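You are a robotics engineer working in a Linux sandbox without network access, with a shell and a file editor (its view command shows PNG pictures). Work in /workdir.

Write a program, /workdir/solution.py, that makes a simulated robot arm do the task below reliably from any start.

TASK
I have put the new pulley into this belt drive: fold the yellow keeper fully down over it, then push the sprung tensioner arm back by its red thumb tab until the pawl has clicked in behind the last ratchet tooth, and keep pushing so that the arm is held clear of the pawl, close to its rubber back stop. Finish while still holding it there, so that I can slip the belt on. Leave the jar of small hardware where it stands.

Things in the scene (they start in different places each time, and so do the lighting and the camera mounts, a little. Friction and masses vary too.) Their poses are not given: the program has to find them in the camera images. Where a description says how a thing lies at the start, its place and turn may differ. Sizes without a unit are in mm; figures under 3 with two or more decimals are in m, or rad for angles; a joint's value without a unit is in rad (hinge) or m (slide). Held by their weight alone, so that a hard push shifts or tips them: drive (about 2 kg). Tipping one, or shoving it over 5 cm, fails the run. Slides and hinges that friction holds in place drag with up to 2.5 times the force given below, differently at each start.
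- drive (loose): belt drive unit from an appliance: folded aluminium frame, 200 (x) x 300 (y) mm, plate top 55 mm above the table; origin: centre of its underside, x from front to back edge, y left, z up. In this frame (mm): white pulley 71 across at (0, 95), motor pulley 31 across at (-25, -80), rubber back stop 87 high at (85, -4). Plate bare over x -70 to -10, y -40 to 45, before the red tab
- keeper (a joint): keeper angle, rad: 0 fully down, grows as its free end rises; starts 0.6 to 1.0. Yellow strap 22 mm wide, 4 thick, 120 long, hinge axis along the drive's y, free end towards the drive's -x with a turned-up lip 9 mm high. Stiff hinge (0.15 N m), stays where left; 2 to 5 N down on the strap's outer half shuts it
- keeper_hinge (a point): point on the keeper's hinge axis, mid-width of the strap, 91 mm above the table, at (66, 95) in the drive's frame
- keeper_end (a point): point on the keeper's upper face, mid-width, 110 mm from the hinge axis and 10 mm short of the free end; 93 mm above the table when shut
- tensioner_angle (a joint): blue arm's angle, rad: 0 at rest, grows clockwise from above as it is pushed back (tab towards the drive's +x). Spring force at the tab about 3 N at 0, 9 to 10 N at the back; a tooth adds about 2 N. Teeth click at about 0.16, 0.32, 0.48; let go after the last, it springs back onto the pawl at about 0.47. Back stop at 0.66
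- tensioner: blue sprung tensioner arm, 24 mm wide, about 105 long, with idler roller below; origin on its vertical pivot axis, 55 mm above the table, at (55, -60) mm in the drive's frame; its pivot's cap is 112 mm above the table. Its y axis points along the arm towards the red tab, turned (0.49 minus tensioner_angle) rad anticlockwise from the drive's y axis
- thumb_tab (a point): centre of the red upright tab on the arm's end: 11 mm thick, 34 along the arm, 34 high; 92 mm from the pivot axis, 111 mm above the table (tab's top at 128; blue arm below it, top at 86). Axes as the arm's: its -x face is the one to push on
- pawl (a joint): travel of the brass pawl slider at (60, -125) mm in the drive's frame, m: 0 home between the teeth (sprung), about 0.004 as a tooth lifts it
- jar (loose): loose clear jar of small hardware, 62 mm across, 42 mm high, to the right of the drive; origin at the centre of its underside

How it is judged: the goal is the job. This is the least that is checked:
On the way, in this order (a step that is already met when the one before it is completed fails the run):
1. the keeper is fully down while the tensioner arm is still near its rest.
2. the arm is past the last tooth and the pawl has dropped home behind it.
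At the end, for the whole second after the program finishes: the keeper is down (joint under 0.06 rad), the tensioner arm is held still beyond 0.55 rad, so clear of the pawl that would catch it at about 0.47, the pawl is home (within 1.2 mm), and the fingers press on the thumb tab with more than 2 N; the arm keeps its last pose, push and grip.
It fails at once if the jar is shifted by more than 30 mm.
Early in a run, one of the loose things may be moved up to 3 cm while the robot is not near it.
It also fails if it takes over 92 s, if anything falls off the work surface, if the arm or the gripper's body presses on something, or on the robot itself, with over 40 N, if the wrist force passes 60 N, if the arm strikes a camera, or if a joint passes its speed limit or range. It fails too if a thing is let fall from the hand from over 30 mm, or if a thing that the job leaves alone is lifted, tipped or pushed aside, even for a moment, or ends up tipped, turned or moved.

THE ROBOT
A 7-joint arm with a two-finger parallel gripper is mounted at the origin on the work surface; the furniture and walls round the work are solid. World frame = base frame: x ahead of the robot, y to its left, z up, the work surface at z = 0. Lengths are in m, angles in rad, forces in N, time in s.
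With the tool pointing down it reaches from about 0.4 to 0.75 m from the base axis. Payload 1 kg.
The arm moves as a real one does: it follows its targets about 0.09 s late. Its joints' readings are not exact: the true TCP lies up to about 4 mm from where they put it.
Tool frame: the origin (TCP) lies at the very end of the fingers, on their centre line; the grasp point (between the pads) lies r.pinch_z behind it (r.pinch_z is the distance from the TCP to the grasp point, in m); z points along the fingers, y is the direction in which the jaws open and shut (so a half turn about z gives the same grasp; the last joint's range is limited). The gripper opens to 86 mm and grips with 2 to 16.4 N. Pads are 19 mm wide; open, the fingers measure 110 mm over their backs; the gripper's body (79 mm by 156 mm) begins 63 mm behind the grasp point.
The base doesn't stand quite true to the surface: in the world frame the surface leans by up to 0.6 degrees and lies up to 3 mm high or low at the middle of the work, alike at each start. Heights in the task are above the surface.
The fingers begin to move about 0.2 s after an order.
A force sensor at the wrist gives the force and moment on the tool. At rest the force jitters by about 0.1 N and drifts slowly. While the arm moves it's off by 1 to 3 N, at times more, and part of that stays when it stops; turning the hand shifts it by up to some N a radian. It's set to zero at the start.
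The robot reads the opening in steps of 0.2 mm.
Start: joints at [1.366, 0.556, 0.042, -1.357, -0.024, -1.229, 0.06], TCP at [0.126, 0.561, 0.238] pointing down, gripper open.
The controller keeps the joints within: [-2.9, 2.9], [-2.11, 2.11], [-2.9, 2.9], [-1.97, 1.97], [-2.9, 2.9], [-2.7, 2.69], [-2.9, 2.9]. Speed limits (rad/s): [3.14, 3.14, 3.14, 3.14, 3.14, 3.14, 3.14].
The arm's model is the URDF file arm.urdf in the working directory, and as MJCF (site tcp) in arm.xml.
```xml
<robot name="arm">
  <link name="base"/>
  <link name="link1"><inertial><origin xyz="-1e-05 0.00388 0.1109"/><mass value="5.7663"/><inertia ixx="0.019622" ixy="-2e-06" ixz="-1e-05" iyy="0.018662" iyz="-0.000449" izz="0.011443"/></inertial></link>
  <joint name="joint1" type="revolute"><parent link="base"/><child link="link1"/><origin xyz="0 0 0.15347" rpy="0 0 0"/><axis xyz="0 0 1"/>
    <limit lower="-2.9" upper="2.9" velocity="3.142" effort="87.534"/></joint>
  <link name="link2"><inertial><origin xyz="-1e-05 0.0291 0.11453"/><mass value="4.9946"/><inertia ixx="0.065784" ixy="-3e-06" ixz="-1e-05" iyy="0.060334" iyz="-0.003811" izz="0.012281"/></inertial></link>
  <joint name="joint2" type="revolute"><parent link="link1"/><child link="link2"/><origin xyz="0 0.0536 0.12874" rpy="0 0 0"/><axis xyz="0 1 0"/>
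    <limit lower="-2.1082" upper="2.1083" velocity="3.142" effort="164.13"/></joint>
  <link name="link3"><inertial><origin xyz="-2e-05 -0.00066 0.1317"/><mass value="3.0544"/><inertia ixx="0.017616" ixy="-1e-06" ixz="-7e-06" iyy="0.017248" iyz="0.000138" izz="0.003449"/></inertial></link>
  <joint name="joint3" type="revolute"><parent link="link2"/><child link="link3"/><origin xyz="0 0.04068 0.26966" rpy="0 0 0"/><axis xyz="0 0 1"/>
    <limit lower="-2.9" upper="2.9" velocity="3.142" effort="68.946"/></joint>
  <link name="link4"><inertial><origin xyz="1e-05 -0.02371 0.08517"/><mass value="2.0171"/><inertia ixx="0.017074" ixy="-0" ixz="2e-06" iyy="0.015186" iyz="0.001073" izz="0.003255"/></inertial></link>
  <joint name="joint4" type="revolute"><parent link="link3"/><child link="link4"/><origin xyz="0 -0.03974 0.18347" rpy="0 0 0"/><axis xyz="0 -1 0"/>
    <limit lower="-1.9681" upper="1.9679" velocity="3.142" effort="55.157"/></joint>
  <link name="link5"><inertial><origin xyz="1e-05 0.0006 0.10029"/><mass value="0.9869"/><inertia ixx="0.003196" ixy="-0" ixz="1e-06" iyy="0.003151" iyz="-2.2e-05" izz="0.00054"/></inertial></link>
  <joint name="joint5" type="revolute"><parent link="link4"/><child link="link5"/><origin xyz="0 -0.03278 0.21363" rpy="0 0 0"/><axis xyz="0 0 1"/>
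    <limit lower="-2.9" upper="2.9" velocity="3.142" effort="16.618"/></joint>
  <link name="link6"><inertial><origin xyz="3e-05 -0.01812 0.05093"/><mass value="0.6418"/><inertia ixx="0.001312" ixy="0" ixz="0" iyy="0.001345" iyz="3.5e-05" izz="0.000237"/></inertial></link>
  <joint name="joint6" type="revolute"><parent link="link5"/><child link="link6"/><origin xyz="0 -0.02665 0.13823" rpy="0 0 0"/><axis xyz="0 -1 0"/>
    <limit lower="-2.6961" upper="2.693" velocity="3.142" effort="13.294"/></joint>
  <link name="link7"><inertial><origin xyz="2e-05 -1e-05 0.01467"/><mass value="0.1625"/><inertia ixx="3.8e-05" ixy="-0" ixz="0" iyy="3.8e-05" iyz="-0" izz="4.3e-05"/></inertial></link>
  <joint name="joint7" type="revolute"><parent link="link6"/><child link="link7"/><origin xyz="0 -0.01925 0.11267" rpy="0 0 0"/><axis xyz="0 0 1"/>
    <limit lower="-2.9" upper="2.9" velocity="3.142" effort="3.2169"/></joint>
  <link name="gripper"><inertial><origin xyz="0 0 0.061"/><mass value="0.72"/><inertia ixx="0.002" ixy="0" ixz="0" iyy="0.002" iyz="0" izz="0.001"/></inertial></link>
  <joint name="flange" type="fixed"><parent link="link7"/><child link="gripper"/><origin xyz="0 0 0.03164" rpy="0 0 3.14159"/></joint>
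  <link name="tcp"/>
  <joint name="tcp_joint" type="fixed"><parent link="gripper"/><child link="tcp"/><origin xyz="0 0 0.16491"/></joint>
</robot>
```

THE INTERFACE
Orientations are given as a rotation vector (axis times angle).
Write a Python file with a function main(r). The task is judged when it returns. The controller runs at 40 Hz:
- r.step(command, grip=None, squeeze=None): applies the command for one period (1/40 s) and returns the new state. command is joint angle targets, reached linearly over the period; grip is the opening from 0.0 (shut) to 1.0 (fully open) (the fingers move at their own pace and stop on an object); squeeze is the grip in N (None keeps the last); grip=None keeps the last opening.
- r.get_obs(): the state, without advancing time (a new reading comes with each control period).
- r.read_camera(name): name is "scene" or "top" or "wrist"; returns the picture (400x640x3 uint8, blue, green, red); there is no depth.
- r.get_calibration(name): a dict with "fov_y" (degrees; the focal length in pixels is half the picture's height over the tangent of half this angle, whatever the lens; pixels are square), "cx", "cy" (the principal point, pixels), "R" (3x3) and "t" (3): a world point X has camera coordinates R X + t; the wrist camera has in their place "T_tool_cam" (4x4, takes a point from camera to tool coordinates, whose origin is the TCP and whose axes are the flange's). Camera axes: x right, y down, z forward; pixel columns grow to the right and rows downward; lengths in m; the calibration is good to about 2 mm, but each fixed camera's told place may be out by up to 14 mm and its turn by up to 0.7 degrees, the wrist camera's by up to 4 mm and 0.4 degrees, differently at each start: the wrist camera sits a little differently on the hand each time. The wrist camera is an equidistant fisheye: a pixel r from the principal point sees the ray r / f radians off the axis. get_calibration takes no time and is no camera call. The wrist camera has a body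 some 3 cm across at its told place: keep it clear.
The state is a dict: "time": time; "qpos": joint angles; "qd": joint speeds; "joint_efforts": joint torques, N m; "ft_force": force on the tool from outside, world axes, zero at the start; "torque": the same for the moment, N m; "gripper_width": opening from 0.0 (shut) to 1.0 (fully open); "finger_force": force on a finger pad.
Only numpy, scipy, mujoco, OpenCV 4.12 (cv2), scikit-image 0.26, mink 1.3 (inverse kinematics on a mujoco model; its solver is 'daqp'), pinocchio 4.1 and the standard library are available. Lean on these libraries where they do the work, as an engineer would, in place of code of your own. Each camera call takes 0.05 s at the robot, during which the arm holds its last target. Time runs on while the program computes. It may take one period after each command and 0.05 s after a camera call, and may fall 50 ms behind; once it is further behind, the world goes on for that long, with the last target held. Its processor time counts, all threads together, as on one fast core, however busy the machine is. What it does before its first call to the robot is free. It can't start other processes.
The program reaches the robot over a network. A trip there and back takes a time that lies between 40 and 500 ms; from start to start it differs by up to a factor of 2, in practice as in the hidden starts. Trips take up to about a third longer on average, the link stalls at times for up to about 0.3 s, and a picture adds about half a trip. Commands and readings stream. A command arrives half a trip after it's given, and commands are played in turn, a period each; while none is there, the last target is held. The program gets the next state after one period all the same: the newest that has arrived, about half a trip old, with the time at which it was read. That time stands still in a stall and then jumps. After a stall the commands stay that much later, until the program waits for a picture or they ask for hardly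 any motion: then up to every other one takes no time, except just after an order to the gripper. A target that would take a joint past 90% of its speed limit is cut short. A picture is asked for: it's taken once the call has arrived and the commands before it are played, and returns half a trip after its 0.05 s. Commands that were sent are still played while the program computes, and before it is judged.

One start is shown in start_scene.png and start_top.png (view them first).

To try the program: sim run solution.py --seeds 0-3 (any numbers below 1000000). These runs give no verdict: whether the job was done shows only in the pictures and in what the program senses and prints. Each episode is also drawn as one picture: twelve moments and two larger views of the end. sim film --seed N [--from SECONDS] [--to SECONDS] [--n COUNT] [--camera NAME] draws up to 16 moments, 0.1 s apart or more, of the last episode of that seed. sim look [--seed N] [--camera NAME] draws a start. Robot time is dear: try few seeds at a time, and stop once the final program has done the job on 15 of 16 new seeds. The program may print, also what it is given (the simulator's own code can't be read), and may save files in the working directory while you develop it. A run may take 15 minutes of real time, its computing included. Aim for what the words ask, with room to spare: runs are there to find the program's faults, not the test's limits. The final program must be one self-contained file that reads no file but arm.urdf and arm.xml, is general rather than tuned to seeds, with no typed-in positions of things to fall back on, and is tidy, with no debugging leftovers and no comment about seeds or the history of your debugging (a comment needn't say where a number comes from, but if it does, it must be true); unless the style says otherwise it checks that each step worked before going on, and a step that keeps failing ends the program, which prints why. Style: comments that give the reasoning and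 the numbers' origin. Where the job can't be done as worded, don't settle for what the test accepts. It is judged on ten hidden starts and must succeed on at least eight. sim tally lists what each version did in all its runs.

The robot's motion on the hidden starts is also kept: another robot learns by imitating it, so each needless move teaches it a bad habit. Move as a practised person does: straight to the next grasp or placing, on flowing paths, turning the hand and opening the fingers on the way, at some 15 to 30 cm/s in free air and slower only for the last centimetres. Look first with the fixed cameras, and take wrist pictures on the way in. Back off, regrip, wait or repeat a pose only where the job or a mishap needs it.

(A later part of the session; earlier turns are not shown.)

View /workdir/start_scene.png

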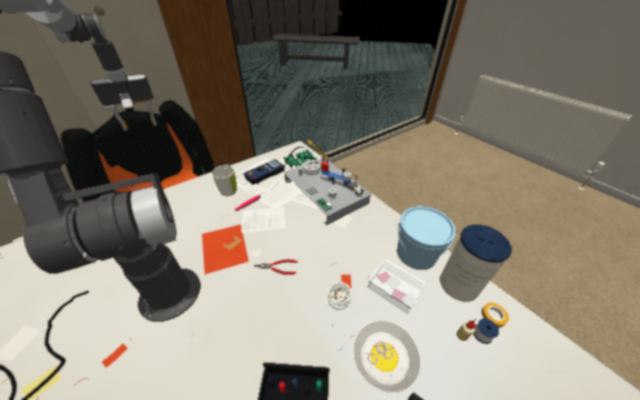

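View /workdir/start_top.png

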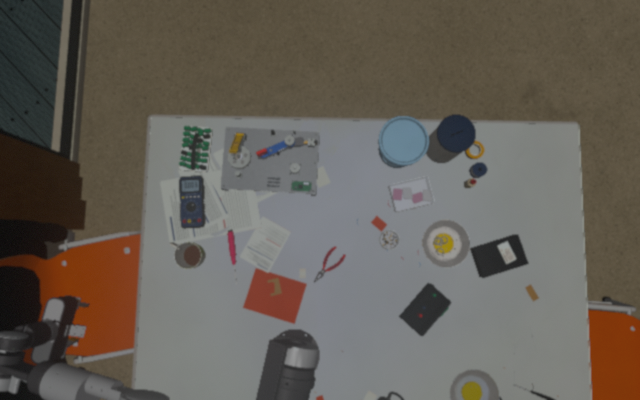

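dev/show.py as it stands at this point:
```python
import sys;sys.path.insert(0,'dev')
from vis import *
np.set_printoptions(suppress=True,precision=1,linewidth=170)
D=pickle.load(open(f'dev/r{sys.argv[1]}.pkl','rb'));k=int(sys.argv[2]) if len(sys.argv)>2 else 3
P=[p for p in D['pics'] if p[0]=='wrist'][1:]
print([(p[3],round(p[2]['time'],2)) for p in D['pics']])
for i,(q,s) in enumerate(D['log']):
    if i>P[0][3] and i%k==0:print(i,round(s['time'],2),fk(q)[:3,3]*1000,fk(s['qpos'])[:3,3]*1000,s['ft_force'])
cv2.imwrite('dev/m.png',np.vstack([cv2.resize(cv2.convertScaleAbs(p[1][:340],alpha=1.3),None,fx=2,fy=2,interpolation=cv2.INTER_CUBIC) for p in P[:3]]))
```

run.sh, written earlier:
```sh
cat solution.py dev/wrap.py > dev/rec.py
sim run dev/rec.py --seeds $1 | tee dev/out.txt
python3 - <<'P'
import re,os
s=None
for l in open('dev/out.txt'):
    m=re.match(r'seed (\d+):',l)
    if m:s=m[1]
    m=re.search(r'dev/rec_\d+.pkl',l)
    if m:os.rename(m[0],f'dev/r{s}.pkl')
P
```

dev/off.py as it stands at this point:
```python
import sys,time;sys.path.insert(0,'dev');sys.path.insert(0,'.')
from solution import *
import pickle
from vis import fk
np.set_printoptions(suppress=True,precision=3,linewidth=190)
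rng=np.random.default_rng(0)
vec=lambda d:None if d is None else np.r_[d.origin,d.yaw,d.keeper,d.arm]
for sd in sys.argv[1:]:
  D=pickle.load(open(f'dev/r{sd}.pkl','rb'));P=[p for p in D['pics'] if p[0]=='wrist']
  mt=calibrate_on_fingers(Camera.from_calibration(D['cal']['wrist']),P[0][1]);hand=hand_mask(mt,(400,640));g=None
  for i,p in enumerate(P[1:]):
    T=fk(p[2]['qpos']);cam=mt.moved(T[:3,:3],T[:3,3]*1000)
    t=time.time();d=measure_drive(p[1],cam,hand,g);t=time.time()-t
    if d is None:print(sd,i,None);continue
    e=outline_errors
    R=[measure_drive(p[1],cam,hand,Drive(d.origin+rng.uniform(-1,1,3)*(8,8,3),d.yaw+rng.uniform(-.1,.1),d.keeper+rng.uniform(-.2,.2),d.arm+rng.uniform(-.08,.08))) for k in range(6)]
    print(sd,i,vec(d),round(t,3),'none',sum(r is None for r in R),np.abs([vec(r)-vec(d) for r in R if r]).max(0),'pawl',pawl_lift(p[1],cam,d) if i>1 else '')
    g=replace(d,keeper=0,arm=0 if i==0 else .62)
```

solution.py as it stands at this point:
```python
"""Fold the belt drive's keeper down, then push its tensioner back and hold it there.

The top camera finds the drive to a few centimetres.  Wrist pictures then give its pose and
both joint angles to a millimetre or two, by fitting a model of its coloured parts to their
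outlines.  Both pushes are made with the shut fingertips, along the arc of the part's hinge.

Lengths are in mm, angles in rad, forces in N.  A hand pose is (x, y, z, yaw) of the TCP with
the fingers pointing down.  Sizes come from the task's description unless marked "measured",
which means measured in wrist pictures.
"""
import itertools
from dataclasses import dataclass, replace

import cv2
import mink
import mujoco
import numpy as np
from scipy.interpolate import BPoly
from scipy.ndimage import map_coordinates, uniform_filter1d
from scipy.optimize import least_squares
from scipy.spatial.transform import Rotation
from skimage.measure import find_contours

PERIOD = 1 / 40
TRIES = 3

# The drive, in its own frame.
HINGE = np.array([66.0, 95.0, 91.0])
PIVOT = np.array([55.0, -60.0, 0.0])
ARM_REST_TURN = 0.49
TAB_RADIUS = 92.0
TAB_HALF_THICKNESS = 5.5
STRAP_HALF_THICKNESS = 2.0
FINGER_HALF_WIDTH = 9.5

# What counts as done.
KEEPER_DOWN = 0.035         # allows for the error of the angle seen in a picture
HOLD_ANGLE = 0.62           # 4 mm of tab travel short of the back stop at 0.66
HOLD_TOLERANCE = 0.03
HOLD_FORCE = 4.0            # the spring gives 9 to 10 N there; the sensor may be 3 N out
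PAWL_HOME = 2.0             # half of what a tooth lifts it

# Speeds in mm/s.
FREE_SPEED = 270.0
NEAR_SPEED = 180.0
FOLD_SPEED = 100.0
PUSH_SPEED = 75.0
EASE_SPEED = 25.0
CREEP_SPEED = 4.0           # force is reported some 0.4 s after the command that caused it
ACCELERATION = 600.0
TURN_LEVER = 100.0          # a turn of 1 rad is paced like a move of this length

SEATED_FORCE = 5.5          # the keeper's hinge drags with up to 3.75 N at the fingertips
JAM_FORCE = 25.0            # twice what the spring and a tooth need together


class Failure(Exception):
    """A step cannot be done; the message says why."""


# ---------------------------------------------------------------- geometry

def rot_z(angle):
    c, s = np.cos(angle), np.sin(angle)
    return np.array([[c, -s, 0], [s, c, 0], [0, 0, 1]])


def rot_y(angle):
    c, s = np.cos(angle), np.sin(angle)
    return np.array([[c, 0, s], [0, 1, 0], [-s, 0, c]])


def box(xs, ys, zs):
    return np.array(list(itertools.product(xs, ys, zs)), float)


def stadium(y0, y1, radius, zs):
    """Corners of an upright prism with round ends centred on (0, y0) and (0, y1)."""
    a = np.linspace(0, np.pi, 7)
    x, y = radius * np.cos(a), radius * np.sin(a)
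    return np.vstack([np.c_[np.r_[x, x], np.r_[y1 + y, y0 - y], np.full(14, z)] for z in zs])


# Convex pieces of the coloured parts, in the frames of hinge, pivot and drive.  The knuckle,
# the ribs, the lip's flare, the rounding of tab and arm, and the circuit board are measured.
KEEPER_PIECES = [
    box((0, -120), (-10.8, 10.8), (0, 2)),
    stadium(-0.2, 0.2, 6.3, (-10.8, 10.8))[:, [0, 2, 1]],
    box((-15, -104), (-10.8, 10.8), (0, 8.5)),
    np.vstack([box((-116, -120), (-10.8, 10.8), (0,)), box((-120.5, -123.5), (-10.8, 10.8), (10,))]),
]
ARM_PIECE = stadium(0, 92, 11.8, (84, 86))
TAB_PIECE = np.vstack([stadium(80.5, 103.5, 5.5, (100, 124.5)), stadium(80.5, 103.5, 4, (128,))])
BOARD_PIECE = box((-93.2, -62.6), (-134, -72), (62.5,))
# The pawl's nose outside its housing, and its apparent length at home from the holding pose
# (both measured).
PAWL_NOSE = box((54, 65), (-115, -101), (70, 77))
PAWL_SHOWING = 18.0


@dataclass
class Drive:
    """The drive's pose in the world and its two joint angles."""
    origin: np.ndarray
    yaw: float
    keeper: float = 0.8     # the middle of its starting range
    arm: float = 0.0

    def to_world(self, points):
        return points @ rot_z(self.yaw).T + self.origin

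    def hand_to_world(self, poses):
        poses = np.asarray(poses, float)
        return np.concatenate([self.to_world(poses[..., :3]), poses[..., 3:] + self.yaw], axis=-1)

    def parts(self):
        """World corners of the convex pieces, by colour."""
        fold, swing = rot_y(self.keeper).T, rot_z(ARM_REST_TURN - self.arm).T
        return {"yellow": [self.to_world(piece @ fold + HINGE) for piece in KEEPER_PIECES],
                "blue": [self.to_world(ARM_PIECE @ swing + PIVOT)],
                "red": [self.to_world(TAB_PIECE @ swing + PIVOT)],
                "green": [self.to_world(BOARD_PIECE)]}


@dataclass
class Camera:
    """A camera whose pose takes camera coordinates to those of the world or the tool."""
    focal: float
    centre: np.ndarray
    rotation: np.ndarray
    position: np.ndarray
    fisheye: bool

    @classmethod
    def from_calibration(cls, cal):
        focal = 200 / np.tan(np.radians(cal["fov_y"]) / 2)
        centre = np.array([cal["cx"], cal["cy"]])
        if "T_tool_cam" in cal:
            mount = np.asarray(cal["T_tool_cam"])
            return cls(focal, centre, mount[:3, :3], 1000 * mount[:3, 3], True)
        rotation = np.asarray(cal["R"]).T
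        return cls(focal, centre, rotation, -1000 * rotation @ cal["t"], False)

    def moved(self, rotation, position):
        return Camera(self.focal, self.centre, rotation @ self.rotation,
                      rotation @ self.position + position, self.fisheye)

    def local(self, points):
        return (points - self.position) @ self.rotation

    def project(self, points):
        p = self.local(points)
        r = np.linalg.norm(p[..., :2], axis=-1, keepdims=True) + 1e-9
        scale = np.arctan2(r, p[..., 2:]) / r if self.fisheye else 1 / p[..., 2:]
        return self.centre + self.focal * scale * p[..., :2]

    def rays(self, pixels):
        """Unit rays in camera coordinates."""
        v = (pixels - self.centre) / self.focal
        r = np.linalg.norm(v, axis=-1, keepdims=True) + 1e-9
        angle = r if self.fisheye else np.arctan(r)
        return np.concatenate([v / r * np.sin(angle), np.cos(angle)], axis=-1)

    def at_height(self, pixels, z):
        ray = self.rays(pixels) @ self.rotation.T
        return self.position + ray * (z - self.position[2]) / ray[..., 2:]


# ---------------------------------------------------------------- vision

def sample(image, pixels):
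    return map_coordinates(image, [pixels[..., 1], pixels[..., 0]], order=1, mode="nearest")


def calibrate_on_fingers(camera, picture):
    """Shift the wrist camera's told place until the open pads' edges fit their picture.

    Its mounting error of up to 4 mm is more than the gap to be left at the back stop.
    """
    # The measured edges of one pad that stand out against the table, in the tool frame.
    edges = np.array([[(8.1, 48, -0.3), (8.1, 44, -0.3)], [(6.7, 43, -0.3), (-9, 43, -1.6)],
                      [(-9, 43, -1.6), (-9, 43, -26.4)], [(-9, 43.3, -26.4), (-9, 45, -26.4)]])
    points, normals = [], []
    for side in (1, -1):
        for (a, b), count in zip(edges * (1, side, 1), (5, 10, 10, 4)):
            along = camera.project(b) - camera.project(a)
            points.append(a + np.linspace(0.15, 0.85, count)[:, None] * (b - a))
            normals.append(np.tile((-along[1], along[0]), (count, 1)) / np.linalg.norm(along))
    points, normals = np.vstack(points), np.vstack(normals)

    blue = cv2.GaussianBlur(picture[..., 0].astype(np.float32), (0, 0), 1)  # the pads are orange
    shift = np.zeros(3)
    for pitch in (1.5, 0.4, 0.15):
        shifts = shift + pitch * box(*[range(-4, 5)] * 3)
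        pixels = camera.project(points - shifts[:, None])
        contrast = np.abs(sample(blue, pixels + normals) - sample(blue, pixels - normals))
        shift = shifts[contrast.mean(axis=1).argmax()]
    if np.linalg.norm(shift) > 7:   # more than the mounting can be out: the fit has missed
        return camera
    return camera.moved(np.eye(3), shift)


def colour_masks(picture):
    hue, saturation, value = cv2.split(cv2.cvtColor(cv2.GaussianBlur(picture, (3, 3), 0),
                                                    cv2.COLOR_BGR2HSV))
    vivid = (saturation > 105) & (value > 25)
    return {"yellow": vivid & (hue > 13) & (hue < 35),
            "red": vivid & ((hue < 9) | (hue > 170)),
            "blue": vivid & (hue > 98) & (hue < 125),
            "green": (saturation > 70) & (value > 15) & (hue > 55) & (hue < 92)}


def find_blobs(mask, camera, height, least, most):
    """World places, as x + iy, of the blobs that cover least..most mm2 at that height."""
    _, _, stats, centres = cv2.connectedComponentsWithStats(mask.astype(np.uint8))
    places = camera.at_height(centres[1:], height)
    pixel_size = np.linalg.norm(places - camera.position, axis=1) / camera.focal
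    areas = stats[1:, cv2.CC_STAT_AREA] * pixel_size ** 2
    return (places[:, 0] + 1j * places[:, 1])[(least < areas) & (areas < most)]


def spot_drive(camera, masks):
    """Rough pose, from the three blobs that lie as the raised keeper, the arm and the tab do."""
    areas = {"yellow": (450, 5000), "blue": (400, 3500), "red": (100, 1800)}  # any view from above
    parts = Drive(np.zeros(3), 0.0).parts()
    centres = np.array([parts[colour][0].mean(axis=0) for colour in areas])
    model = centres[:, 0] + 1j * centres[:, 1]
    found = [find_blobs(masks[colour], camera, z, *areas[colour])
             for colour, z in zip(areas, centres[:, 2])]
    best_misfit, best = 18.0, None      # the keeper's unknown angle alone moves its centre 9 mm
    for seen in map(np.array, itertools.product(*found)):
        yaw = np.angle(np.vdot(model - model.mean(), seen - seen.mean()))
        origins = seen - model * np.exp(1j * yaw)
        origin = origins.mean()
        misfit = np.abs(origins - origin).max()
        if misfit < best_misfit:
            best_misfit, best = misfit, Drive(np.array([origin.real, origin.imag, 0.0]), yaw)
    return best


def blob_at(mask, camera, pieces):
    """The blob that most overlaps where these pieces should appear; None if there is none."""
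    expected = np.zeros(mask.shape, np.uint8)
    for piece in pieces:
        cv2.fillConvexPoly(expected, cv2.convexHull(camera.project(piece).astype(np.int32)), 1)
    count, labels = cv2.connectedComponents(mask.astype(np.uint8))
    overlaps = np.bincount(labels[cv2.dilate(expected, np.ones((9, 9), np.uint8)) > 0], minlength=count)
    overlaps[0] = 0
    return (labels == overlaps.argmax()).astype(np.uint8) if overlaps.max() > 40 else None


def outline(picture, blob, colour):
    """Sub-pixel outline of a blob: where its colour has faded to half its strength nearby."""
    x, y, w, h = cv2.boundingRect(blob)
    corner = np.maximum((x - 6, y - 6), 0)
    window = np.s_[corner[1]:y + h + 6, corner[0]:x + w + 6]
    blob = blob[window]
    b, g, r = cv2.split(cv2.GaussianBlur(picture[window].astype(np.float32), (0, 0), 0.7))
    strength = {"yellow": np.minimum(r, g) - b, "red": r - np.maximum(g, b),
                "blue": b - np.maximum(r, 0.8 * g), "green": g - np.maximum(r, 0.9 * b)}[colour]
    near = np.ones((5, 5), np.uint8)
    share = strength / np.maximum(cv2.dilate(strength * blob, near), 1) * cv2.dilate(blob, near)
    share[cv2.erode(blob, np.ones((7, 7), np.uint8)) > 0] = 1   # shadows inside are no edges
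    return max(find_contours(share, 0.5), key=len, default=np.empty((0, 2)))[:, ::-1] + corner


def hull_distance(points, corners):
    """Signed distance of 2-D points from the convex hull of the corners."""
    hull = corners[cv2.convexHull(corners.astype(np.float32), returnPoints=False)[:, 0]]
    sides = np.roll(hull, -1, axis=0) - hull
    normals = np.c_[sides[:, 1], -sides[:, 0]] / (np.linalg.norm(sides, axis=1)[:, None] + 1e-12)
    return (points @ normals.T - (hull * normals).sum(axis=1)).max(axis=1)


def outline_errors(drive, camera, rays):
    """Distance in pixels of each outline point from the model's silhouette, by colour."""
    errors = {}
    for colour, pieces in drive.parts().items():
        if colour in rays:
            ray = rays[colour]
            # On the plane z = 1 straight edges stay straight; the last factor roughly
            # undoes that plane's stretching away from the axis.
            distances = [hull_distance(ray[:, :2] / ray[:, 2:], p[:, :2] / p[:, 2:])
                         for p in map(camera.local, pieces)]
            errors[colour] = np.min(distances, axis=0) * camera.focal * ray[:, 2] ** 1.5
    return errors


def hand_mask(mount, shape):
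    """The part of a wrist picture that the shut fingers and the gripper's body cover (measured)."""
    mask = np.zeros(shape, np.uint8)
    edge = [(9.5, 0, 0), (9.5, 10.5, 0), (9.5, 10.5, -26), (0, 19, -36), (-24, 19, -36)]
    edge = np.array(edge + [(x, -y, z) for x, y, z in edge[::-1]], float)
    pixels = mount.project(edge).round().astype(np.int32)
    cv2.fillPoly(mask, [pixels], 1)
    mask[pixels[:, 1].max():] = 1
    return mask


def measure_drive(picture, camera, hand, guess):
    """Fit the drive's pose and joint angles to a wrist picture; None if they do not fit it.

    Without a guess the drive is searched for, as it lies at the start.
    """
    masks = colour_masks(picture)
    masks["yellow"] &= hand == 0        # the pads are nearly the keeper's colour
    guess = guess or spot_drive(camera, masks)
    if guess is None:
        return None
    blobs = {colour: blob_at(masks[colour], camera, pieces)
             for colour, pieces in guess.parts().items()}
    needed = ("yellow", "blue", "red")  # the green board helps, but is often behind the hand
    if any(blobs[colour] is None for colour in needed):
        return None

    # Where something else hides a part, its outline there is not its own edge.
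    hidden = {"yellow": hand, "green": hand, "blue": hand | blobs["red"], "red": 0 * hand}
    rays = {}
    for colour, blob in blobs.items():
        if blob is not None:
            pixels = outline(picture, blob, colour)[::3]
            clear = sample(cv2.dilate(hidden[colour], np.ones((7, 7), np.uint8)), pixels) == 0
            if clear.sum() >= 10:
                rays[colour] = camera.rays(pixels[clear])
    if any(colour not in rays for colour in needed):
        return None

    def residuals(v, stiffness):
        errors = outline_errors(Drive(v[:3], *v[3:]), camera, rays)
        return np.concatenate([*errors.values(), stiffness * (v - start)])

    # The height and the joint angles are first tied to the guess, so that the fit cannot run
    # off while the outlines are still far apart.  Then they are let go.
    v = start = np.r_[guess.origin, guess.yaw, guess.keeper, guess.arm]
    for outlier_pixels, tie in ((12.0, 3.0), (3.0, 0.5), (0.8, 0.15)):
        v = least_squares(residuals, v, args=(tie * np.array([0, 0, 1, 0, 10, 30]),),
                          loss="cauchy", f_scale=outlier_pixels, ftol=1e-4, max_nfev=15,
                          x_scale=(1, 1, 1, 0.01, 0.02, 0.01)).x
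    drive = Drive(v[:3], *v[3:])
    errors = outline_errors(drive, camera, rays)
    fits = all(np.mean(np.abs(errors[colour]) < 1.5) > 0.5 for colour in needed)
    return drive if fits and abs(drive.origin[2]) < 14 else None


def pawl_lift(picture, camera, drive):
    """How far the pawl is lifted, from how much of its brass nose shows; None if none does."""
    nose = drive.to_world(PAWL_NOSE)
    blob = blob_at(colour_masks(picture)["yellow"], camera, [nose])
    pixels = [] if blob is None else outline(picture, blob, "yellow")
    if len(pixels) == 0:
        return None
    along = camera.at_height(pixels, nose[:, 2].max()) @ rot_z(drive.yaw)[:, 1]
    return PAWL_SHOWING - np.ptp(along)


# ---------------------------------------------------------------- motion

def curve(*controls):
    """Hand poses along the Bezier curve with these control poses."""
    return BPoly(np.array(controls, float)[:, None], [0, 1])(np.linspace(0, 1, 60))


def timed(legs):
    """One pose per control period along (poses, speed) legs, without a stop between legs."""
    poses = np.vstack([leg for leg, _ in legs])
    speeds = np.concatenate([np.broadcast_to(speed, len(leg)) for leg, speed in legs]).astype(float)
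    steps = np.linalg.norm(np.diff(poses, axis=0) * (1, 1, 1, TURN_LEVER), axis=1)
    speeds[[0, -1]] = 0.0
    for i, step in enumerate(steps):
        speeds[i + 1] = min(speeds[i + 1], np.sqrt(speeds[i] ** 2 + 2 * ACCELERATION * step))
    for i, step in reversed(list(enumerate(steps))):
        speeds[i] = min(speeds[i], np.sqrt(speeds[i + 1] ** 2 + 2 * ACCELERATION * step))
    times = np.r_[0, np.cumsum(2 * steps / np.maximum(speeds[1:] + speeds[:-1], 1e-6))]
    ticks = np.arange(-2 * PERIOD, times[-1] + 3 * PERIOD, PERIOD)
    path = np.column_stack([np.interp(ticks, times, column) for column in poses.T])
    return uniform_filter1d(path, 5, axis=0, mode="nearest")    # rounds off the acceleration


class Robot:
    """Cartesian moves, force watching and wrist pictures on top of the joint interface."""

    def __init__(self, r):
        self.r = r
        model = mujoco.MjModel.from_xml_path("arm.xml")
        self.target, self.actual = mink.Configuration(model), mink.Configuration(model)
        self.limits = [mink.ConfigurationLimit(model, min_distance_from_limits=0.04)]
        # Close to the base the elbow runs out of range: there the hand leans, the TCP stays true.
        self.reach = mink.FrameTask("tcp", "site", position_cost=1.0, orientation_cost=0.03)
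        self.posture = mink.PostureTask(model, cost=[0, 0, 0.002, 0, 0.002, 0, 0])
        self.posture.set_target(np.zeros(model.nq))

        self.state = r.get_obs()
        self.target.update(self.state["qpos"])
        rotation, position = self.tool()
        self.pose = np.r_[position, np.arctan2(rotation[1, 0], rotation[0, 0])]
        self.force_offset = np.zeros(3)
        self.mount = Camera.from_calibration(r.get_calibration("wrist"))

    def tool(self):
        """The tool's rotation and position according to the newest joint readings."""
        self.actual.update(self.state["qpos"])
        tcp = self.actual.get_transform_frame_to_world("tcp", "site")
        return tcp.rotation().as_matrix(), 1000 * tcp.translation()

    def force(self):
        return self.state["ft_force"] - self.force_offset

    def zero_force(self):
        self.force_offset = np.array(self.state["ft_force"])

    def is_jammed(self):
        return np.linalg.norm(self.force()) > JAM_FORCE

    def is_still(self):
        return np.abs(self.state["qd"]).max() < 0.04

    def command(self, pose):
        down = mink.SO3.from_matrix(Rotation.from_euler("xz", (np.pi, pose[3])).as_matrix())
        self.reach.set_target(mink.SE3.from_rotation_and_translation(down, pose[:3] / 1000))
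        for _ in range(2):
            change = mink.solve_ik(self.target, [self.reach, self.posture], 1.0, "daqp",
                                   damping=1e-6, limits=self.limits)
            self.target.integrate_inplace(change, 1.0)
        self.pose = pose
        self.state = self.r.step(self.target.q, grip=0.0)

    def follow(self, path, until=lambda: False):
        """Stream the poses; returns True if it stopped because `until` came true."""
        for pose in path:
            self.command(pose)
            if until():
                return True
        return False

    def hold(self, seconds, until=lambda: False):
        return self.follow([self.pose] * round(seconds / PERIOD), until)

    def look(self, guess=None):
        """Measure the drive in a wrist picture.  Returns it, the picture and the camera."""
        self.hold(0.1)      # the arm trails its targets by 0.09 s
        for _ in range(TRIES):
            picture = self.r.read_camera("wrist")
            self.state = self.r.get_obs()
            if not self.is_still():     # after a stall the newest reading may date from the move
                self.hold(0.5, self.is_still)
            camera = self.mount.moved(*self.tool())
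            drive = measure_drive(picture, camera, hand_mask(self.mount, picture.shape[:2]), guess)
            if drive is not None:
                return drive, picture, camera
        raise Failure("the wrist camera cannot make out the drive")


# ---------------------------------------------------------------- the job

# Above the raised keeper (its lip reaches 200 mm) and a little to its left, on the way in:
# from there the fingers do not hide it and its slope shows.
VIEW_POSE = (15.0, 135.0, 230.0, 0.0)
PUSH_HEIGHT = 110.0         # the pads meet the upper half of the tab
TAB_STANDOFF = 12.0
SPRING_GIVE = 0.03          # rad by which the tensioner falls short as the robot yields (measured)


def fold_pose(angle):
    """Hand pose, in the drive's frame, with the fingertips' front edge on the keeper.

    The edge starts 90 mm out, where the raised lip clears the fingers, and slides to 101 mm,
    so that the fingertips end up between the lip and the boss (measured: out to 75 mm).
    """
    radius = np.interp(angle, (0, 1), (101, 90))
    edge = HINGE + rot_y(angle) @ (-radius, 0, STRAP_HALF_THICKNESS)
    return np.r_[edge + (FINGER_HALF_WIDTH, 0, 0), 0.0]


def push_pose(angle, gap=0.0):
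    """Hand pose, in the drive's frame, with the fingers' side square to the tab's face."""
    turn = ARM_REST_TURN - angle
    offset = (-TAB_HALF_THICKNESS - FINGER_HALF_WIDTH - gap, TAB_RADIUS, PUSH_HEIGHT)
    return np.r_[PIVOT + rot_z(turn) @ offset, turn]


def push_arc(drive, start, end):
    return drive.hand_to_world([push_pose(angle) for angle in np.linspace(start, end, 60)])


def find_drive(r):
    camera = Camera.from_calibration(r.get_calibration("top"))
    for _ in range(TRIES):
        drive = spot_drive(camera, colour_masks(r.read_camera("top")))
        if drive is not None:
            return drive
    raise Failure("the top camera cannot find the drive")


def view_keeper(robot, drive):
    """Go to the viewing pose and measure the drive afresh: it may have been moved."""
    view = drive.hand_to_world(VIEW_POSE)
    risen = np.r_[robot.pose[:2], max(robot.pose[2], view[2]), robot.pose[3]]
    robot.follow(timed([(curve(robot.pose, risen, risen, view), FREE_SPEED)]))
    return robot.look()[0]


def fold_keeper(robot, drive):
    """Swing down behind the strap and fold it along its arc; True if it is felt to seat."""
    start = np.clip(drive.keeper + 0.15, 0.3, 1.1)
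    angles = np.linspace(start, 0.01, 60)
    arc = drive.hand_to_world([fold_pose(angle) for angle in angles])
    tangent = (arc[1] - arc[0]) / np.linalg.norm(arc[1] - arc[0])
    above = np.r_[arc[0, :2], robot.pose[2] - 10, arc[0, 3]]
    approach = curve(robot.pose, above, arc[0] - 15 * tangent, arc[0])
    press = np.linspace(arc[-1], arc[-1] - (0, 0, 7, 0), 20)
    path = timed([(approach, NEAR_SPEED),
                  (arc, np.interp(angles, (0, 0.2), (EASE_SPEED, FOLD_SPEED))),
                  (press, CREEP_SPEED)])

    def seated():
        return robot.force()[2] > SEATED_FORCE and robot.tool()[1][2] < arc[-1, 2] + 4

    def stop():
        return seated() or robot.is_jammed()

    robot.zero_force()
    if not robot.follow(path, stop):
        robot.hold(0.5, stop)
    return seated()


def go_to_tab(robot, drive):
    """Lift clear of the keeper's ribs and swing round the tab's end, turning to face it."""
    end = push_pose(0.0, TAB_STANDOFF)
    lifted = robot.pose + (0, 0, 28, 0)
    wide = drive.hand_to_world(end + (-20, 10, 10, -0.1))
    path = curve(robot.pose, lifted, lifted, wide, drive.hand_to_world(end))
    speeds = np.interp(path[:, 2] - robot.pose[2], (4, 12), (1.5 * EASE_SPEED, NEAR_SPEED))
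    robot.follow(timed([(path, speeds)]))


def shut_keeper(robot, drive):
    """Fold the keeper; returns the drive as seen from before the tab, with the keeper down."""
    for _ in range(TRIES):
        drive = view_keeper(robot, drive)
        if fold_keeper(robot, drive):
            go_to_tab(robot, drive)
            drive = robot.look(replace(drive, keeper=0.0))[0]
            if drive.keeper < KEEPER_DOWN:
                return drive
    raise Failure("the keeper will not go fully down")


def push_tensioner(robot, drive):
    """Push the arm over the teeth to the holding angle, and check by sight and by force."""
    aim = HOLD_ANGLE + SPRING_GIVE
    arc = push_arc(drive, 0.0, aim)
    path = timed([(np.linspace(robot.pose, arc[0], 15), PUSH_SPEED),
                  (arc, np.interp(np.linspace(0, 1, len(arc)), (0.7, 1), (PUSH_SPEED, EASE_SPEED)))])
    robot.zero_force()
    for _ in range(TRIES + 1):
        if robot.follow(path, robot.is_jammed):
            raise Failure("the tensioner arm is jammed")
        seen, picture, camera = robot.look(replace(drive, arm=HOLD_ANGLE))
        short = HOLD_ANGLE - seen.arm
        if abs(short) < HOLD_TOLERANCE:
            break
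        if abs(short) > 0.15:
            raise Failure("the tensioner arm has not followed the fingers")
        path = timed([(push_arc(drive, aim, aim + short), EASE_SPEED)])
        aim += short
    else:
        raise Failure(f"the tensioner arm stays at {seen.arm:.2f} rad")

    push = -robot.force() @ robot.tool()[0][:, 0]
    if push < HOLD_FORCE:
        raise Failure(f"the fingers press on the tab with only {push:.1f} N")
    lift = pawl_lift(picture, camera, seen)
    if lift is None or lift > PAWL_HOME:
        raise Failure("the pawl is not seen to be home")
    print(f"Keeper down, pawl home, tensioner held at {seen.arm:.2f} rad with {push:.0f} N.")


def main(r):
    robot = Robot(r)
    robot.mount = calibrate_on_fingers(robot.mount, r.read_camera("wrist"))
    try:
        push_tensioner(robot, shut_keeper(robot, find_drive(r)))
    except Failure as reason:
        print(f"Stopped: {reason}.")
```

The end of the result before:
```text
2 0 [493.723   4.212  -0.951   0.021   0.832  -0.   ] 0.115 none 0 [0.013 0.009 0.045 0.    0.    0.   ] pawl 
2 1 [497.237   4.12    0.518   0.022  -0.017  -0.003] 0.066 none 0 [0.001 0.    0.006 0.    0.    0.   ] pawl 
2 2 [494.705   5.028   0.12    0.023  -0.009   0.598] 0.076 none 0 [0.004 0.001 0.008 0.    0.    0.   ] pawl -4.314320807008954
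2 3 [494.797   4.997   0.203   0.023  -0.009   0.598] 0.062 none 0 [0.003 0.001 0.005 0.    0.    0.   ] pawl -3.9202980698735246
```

```bash
cd /workdir; python3 - <<'E'
s=open('solution.py').read()
def between(a,b,new):
    global s
    i=s.index(a);j=s.index(b,i) if b else len(s);s=s[:i]+new+s[j:]
def rep(a,b):
    global s
    assert a in s,a
    s=s.replace(a,b)
rep("PAWL_SHOWING = 18.0","PAWL_SHOWING = 22.0")
between('    steps = np.linalg.norm(np.diff(poses','    ticks =','''    lengths = np.linalg.norm(np.diff(poses, axis=0) * (1, 1, 1, TURN_LEVER), axis=1)
    along = np.r_[0, np.cumsum(lengths)]
    marks, step = np.linspace(0, along[-1], 1000, retstep=True)
    # The fastest profile that starts and ends at rest, within the speeds and the acceleration.
    squares = np.interp(marks, along, speeds) ** 2
    squares[[0, -1]] = 0.0
    gain = 2 * ACCELERATION * marks
    squares = np.minimum.accumulate(squares - gain) + gain
    squares = np.minimum.accumulate((squares + gain)[::-1])[::-1] - gain
    speeds = np.sqrt(np.maximum(squares, 0))
    times = np.r_[0, np.cumsum(2 * step / (speeds[1:] + speeds[:-1] + 1e-9))]
''')
rep("    path = np.column_stack([np.interp(ticks, times, column) for column in poses.T])","    reached = np.interp(ticks, times, marks)\n    path = np.column_stack([np.interp(reached, along, column) for column in poses.T])")
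rep('''def spot_drive(camera, masks):
    """Rough pose, from the three blobs that lie as the raised keeper, the arm and the tab do."""
''','''def spot_drive(picture, camera, keeper=KEEPER_RAISED):
    """Rough pose, from the three blobs that lie as the keeper, the resting arm and the tab do."""
    masks = colour_masks(picture)
''')
rep("parts = Drive(np.zeros(3), 0.0).parts()","parts = Drive(np.zeros(3), 0.0, keeper, 0.0).parts()")
rep("            best_misfit, best = misfit, Drive(np.array([origin.real, origin.imag, 0.0]), yaw)","            best_misfit = misfit\n            best = Drive(np.array([origin.real, origin.imag, 0.0]), yaw, keeper, 0.0)")
rep("    keeper: float = 0.8     # the middle of its starting range\n    arm: float = 0.0","    keeper: float\n    arm: float")
rep("ARM_REST_TURN = 0.49\n","ARM_REST_TURN = 0.49\nKEEPER_RAISED = 0.8         # the middle of its starting range\n")
rep('spot_drive(camera, colour_masks(r.read_camera("top")))','spot_drive(r.read_camera("top"), camera)')
between('    """Fit the drive\'s pose and joint angles to a wrist','    blobs = {colour: blob_at','''    """Fit the drive's pose and joint angles to a wrist picture; None if they do not fit it."""
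    masks = colour_masks(picture)
    masks["yellow"] &= hand == 0        # the pads are nearly the keeper's colour
''')
between('        """Measure the drive in a wrist picture.','        raise Failure("the wrist','''        """Measure the drive in a wrist picture.  Returns it, the picture and the camera.

        Without a guess it is searched for, with the keeper raised or else part-way down.
        """
        self.hold(0.1)      # the arm trails its targets by 0.09 s
        for _ in range(TRIES):
            picture = self.r.read_camera("wrist")
            self.state = self.r.get_obs()
            if not self.is_still():     # after a stall the newest reading may date from the move
                self.hold(0.5, self.is_still)
            camera = self.mount.moved(*self.tool())
            hand = hand_mask(self.mount, picture.shape[:2])
            starts = [guess] if guess else (
                spot_drive(picture * (hand == 0)[..., None], camera, keeper)
                for keeper in (KEEPER_RAISED, 0.2))
            for start in filter(None, starts):
                drive = measure_drive(picture, camera, hand, start)
                if drive is not None:
                    return drive, picture, camera
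''')
open('solution.py','w').write(s)
E
sed -i 's/t=time.time();d=measure_drive(p\[1\],cam,hand,g)/g=g or spot_drive(p[1]*(hand==0)[...,None],cam);t=time.time();d=measure_drive(p[1],cam,hand,g)/' dev/off.py
python3 dev/off.py 2; bash dev/run.sh 9; bash dev/run.sh 13;  bash dev/run.sh 4; python3 dev/show.py 9 3
```

View /workdir/dev/m.png

```text
2 0 [493.723   4.212  -0.951   0.021   0.832  -0.   ] 0.07 none 0 [0.013 0.009 0.045 0.    0.    0.   ] pawl 
2 1 [497.237   4.12    0.518   0.022  -0.017  -0.003] 0.067 none 0 [0.001 0.    0.006 0.    0.    0.   ] pawl 
2 2 [494.705   5.028   0.12    0.023  -0.009   0.598] 0.077 none 0 [0.004 0.001 0.008 0.    0.    0.   ] pawl -0.31432080700895426
2 3 [494.797   4.997   0.203   0.023  -0.009   0.598] 0.063 none 0 [0.003 0.001 0.005 0.    0.    0.   ] pawl 0.07970193012647542
seed 9: ran (14.29 s, 0.23 s of it while the program computed)
  peaks (forces smoothed over 0.04 s; joint_speed as a share of its limit): {'wrist_N': 21.89, 'joint_speed': 0.36}
  printed:
    fit [520.034, 65.001, -2.333, 0.713, 0.869, 0.001]
    fit [522.708, 66.839, 1.586, 0.715, -0.018, -0.005]
    fit [519.618, 66.081, 0.038, 0.715, -0.004, 0.601]
    pawl 6.775083220567694
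    Stopped: the pawl is not seen to be home.
    dev/rec_2237670.pkl
seed 9 drawn, picture: /workdir/pics/film_4_9.png
1 run
seed 13: ran (13.99 s, 0.07 s of it while the program computed)
  peaks (forces smoothed over 0.04 s; joint_speed as a share of its limit): {'wrist_N': 13.87, 'joint_speed': 0.36}
  printed:
    fit [603.154, 61.538, -1.544, -0.081, 0.609, 0.003]
    fit [607.25, 63.127, 1.051, -0.075, -0.018, -0.002]
    fit [604.474, 64.01, 0.11, -0.078, -0.03, 0.615]
    pawl 1.5164459494864104
    Keeper down, pawl home, tensioner held at 0.61 rad with 7 N.
    dev/rec_2237942.pkl
seed 13 drawn, picture: /workdir/pics/film_5_13.png
1 run
seed 4: ran (14.12 s, 0.19 s of it while the program computed)
  peaks (forces smoothed over 0.04 s; joint_speed as a share of its limit): {'wrist_N': 15.72, 'joint_speed': 0.37}
  printed:
    fit [487.173, 9.865, -2.238, -0.296, 0.835, -0.0]
    fit [491.485, 9.755, 1.066, -0.294, -0.02, -0.003]
    fit [487.95, 10.381, 0.226, -0.295, -0.007, 0.618]
    pawl 6.268539218123443
    Stopped: the pawl is not seen to be home.
    dev/rec_2238230.pkl
seed 4 drawn, picture: /workdir/pics/film_6_4.png
1 run
[(0, 0.47), (0, 1.18), (101, 4.4), (245, 8.78), (323, 11.47)]
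102 4.54 [444.1 183.4 230. ] [443.8 183.6 230.1] [-1.  -1.1 -0.1]
105 4.61 [444.9 182.7 229.7] [443.8 183.7 230. ] [-1. -1.  0.]
108 4.69 [448.  180.6 228.7] [444.  183.3 230. ] [-0.8 -1.3 -0. ]
111 4.76 [453.6 176.8 226.2] [444.  183.2 230. ] [-0.9 -1.4 -0. ]
114 4.84 [461.4 172.  221.1] [444.  183.2 230. ] [-0.9 -1.2  0. ]
117 4.9 [469.9 167.4 212.8] [444.  183.1 230. ] [-0.9 -1.2 -0.1]
120 4.98 [477.1 164.1 202. ] [444.1 183.1 230. ] [-0.9 -1.2 -0. ]
123 5.07 [482.  162.  189.7] [444.1 183.1 230. ] [-0.9 -1.1 -0.1]
126 5.14 [483.7 160.2 177.4] [444.9 182.8 229.9] [-1.3 -0.8  0. ]
129 5.21 [481.6 157.4 168.5] [447.4 181.1 229.2] [-1.2 -0.8  0.3]
132 5.29 [477.  153.3 163.8] [453.  176.7 226.6] [-0.8 -1.3  0. ]
135 5.36 [472.  149.1 160.1] [460.  172.4 222.3] [-0.  -0.9  0.4]
138 5.44 [467.3 145.  155.9] [468.7 167.3 214.1] [-0.9 -1.2 -0. ]
141 5.52 [462.9 141.2 151.3] [476.5 163.9 203.7] [-1.  -0.7  1.2]
144 5.59 [458.8 137.6 146.1] [482.6 161.6 191.8] [-0.8 -2.3 -0.1]
147 5.67 [455.  134.3 140.6] [487.5 161.1 180.6] [ 0.1 -1.1  0.1]
150 5.74 [451.5 131.4 134.6] [484.7 158.2 170. ] [-0.  -1.4 -0.7]
153 5.82 [448.4 128.7 128.3] [480.3 154.1 164.2] [-0.6 -1.3  0.2]
156 5.88 [445.7 126.3 121.7] [476.  150.8 158.7] [-0.3  0.2  2.2]
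159 5.96 [443.4 124.3 114.9] [473.  148.  155.5] [0.6 1.3 2.4]
162 6.04 [441.6 122.7 108.2] [469.  144.6 150.7] [2.6 2.  0.5]
165 6.12 [440.3 121.7 102.4] [464.2 140.6 145.9] [2.9 1.6 0.2]
168 6.17 [439.5 121.   98. ] [460.  137.2 142. ] [2.7 1.2 0.6]
171 6.27 [439.1 120.6  94.6] [454.3 132.7 135.2] [2.8 1.3 1.1]
174 6.34 [438.8 120.3  92.3] [450.4 129.7 130.2] [1.7 1.2 1.1]
177 6.41 [438.7 120.3  91.4] [448.1 127.7 126.2] [1.5 1.4 1.4]
180 6.48 [438.7 120.3  91.1] [446.  126.  119.9] [2.7 1.4 2. ]
183 6.53 [438.7 120.3  90.8] [444.1 124.4 114.7] [2.3 1.9 1.5]
186 6.62 [438.7 120.3  90.5] [441.1 122.  105.7] [1.3 1.  1.7]
189 6.71 [438.7 120.3  90.2] [439.7 121.   99.6] [1.6 0.5 1.9]
192 6.76 [438.7 120.3  89.9] [439.2 120.6  96.9] [1.5 0.3 2. ]
195 6.87 [438.7 120.3  89.7] [438.9 120.3  93.7] [-0.8  0.6  9.1]
198 6.93 [438.7 120.3  90.3] [438.9 120.3  93.6] [-1.5  0.4 15. ]
201 7.02 [438.7 120.3  92.4] [438.9 120.3  93.6] [-2.1  0.3 15.3]
204 7.09 [438.8 120.2  96.2] [438.9 120.3  93.5] [-2.8  0.7 16.7]
207 7.17 [439.4 119.3 102.5] [438.9 120.3  93.5] [-3.1  0.7 17.9]
210 7.24 [442.6 115.2 109.8] [438.9 120.3  93.5] [-3.3  0.6 19.4]
213 7.31 [449.  107.3 114.1] [438.9 120.3  93.4] [-3.6  0.6 20.8]
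216 7.38 [456.7  98.3 115.4] [438.9 120.3  93.4] [-3.6  0.7 21.6]
219 7.47 [464.7  89.5 115.6] [438.9 120.3  93.4] [-3.7  0.6 21.5]
222 7.54 [473.1  81.2 115. ] [438.9 120.3  93.4] [-2.2  0.8 19.5]
225 7.6 [481.9  73.6 113.9] [438.8 120.3  93.6] [ 1.2  1.3 10.7]
228 7.69 [490.6  67.6 112.2] [429.8 116.4  94.7] [-3.8 -1.8 -1.7]
231 7.75 [497.8  64.2 110.4] [431.4 113.7 100. ] [-2.4 -0.7 -0.4]
234 7.84 [502.7  63.3 108.7] [441.5 107.5 108.2] [-0.  0. -0.]
237 7.92 [504.9  63.4 107.8] [447.6  98.6 110.8] [-1.3 -0.8 -1.2]
240 7.99 [505.3  63.5 107.7] [457.2  89.8 113.8] [-0.2 -0.6  0.7]
243 8.06 [505.3  63.5 107.7] [464.3  82.6 113.3] [ 0.3 -0.2 -0. ]
246 8.9 [505.3  63.5 107.7] [504.5  62.7 107.3] [ 0.  -0.3 -0.1]
249 8.97 [505.8  64.4 108. ] [504.7  62.7 107.3] [-0.2 -0.3 -0.2]
252 9.05 [507.6  67.6 108.9] [504.9  62.7 107.4] [-0.1 -0.5 -0.5]
255 9.12 [510.   72.3 110.3] [505.   62.8 107.5] [-0.2 -0.4 -0. ]
258 9.17 [512.1  76.8 111.4] [505.   62.8 107.5] [-0.3 -0.3 -0. ]
261 9.28 [513.3  80.7 111.6] [505.1  62.7 107.5] [-0.3 -0.3 -0.1]
264 9.35 [514.3  84.4 111.6] [505.1  62.8 107.5] [-0.2 -0.2 -0.2]
267 9.43 [515.5  88.  111.6] [505.2  62.7 107.6] [-0.4 -0.7 -0.3]
270 9.5 [516.8  91.6 111.6] [506.3  63.7 108.2] [-0.6 -1.1 -0.7]
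273 9.57 [518.3  95.1 111.6] [508.   66.8 109.7] [-0.5 -1.1 -0. ]
276 9.64 [519.9  98.6 111.6] [510.7  72.1 111. ] [-0.5 -0.1  0. ]
279 9.69 [521.7 102.  111.6] [511.9  75.  111.6] [-0.1 -3.1 -2.5]
282 9.79 [523.6 105.4 111.6] [512.3  77.5 111.5] [-1.3 -5.1  0.7]
285 9.84 [525.6 108.6 111.6] [512.9  79.9 111.5] [-0.8 -6.6  0.4]
288 9.95 [527.8 111.8 111.6] [513.6  83.4 111.5] [-1.8 -7.   0.8]
291 10.03 [530.  114.8 111.6] [514.4  86.2 111.5] [-2.6 -7.4  1.1]
294 10.09 [532.3 117.6 111.6] [515.1  88.5 111.5] [-4.  -8.2  2.2]
297 10.15 [534.3 119.9 111.6] [517.1  92.8 111.5] [-3.3 -5.5  1.2]
300 10.22 [536.1 121.9 111.6] [518.2  95.4 111.5] [-3.9 -6.9  2.3]
303 10.32 [537.7 123.5 111.6] [519.6  98.8 111.4] [-4.2 -8.4  3.5]
306 10.4 [539.2 125.  111.6] [521.  101.7 111.4] [-5.1 -8.6  4.2]
309 10.45 [540.5 126.2 111.6] [523.3 105.  111.5] [-5.1 -5.6  2.7]
312 10.55 [541.6 127.2 111.6] [525.  108.  111.4] [-6.7 -7.7  5.6]
315 10.62 [542.3 127.8 111.6] [526.2 109.9 111.4] [-6.8 -8.4  5.1]
318 10.7 [542.4 127.9 111.6] [528.1 112.5 111.4] [-7.8 -8.7  6. ]
321 10.75 [542.4 127.9 111.6] [528.7 113.4 111.3] [-8.5 -8.8  7.5]
324 11.61 [542.4 127.9 111.6] [536.9 122.  111.3] [-7.6 -6.7  6.2]
327 11.68 [542.4 127.9 111.6] [536.9 122.1 111.3] [-7.6 -6.9  6.1]
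330 11.75 [542.4 127.9 111.6] [536.9 122.1 111.3] [-7.5 -6.8  6.1]
333 11.82 [542.4 127.9 111.6] [536.9 122.1 111.3] [-7.6 -6.9  5.9]
336 11.91 [542.4 127.9 111.6] [536.9 122.1 111.3] [-7.5 -6.8  6.1]
339 11.98 [542.4 127.9 111.6] [536.9 122.1 111.3] [-7.5 -6.8  6. ]
342 12.06 [542.4 127.9 111.6] [536.8 122.1 111.3] [-7.5 -6.9  5.9]
345 12.13 [542.4 127.9 111.6] [536.9 122.1 111.3] [-7.5 -6.7  6.1]
348 12.19 [542.4 127.9 111.6] [536.9 122.1 111.3] [-7.4 -6.9  6. ]
351 12.28 [542.4 127.9 111.6] [536.9 122.1 111.3] [-7.4 -6.9  5.9]
354 12.33 [542.4 127.9 111.6] [536.9 122.  111.3] [-7.3 -6.8  6.2]
357 12.43 [542.4 127.9 111.6] [536.8 122.1 111.3] [-7.5 -6.8  6. ]
360 12.49 [542.4 127.9 111.6] [536.9 122.1 111.3] [-7.6 -6.9  6.1]
```

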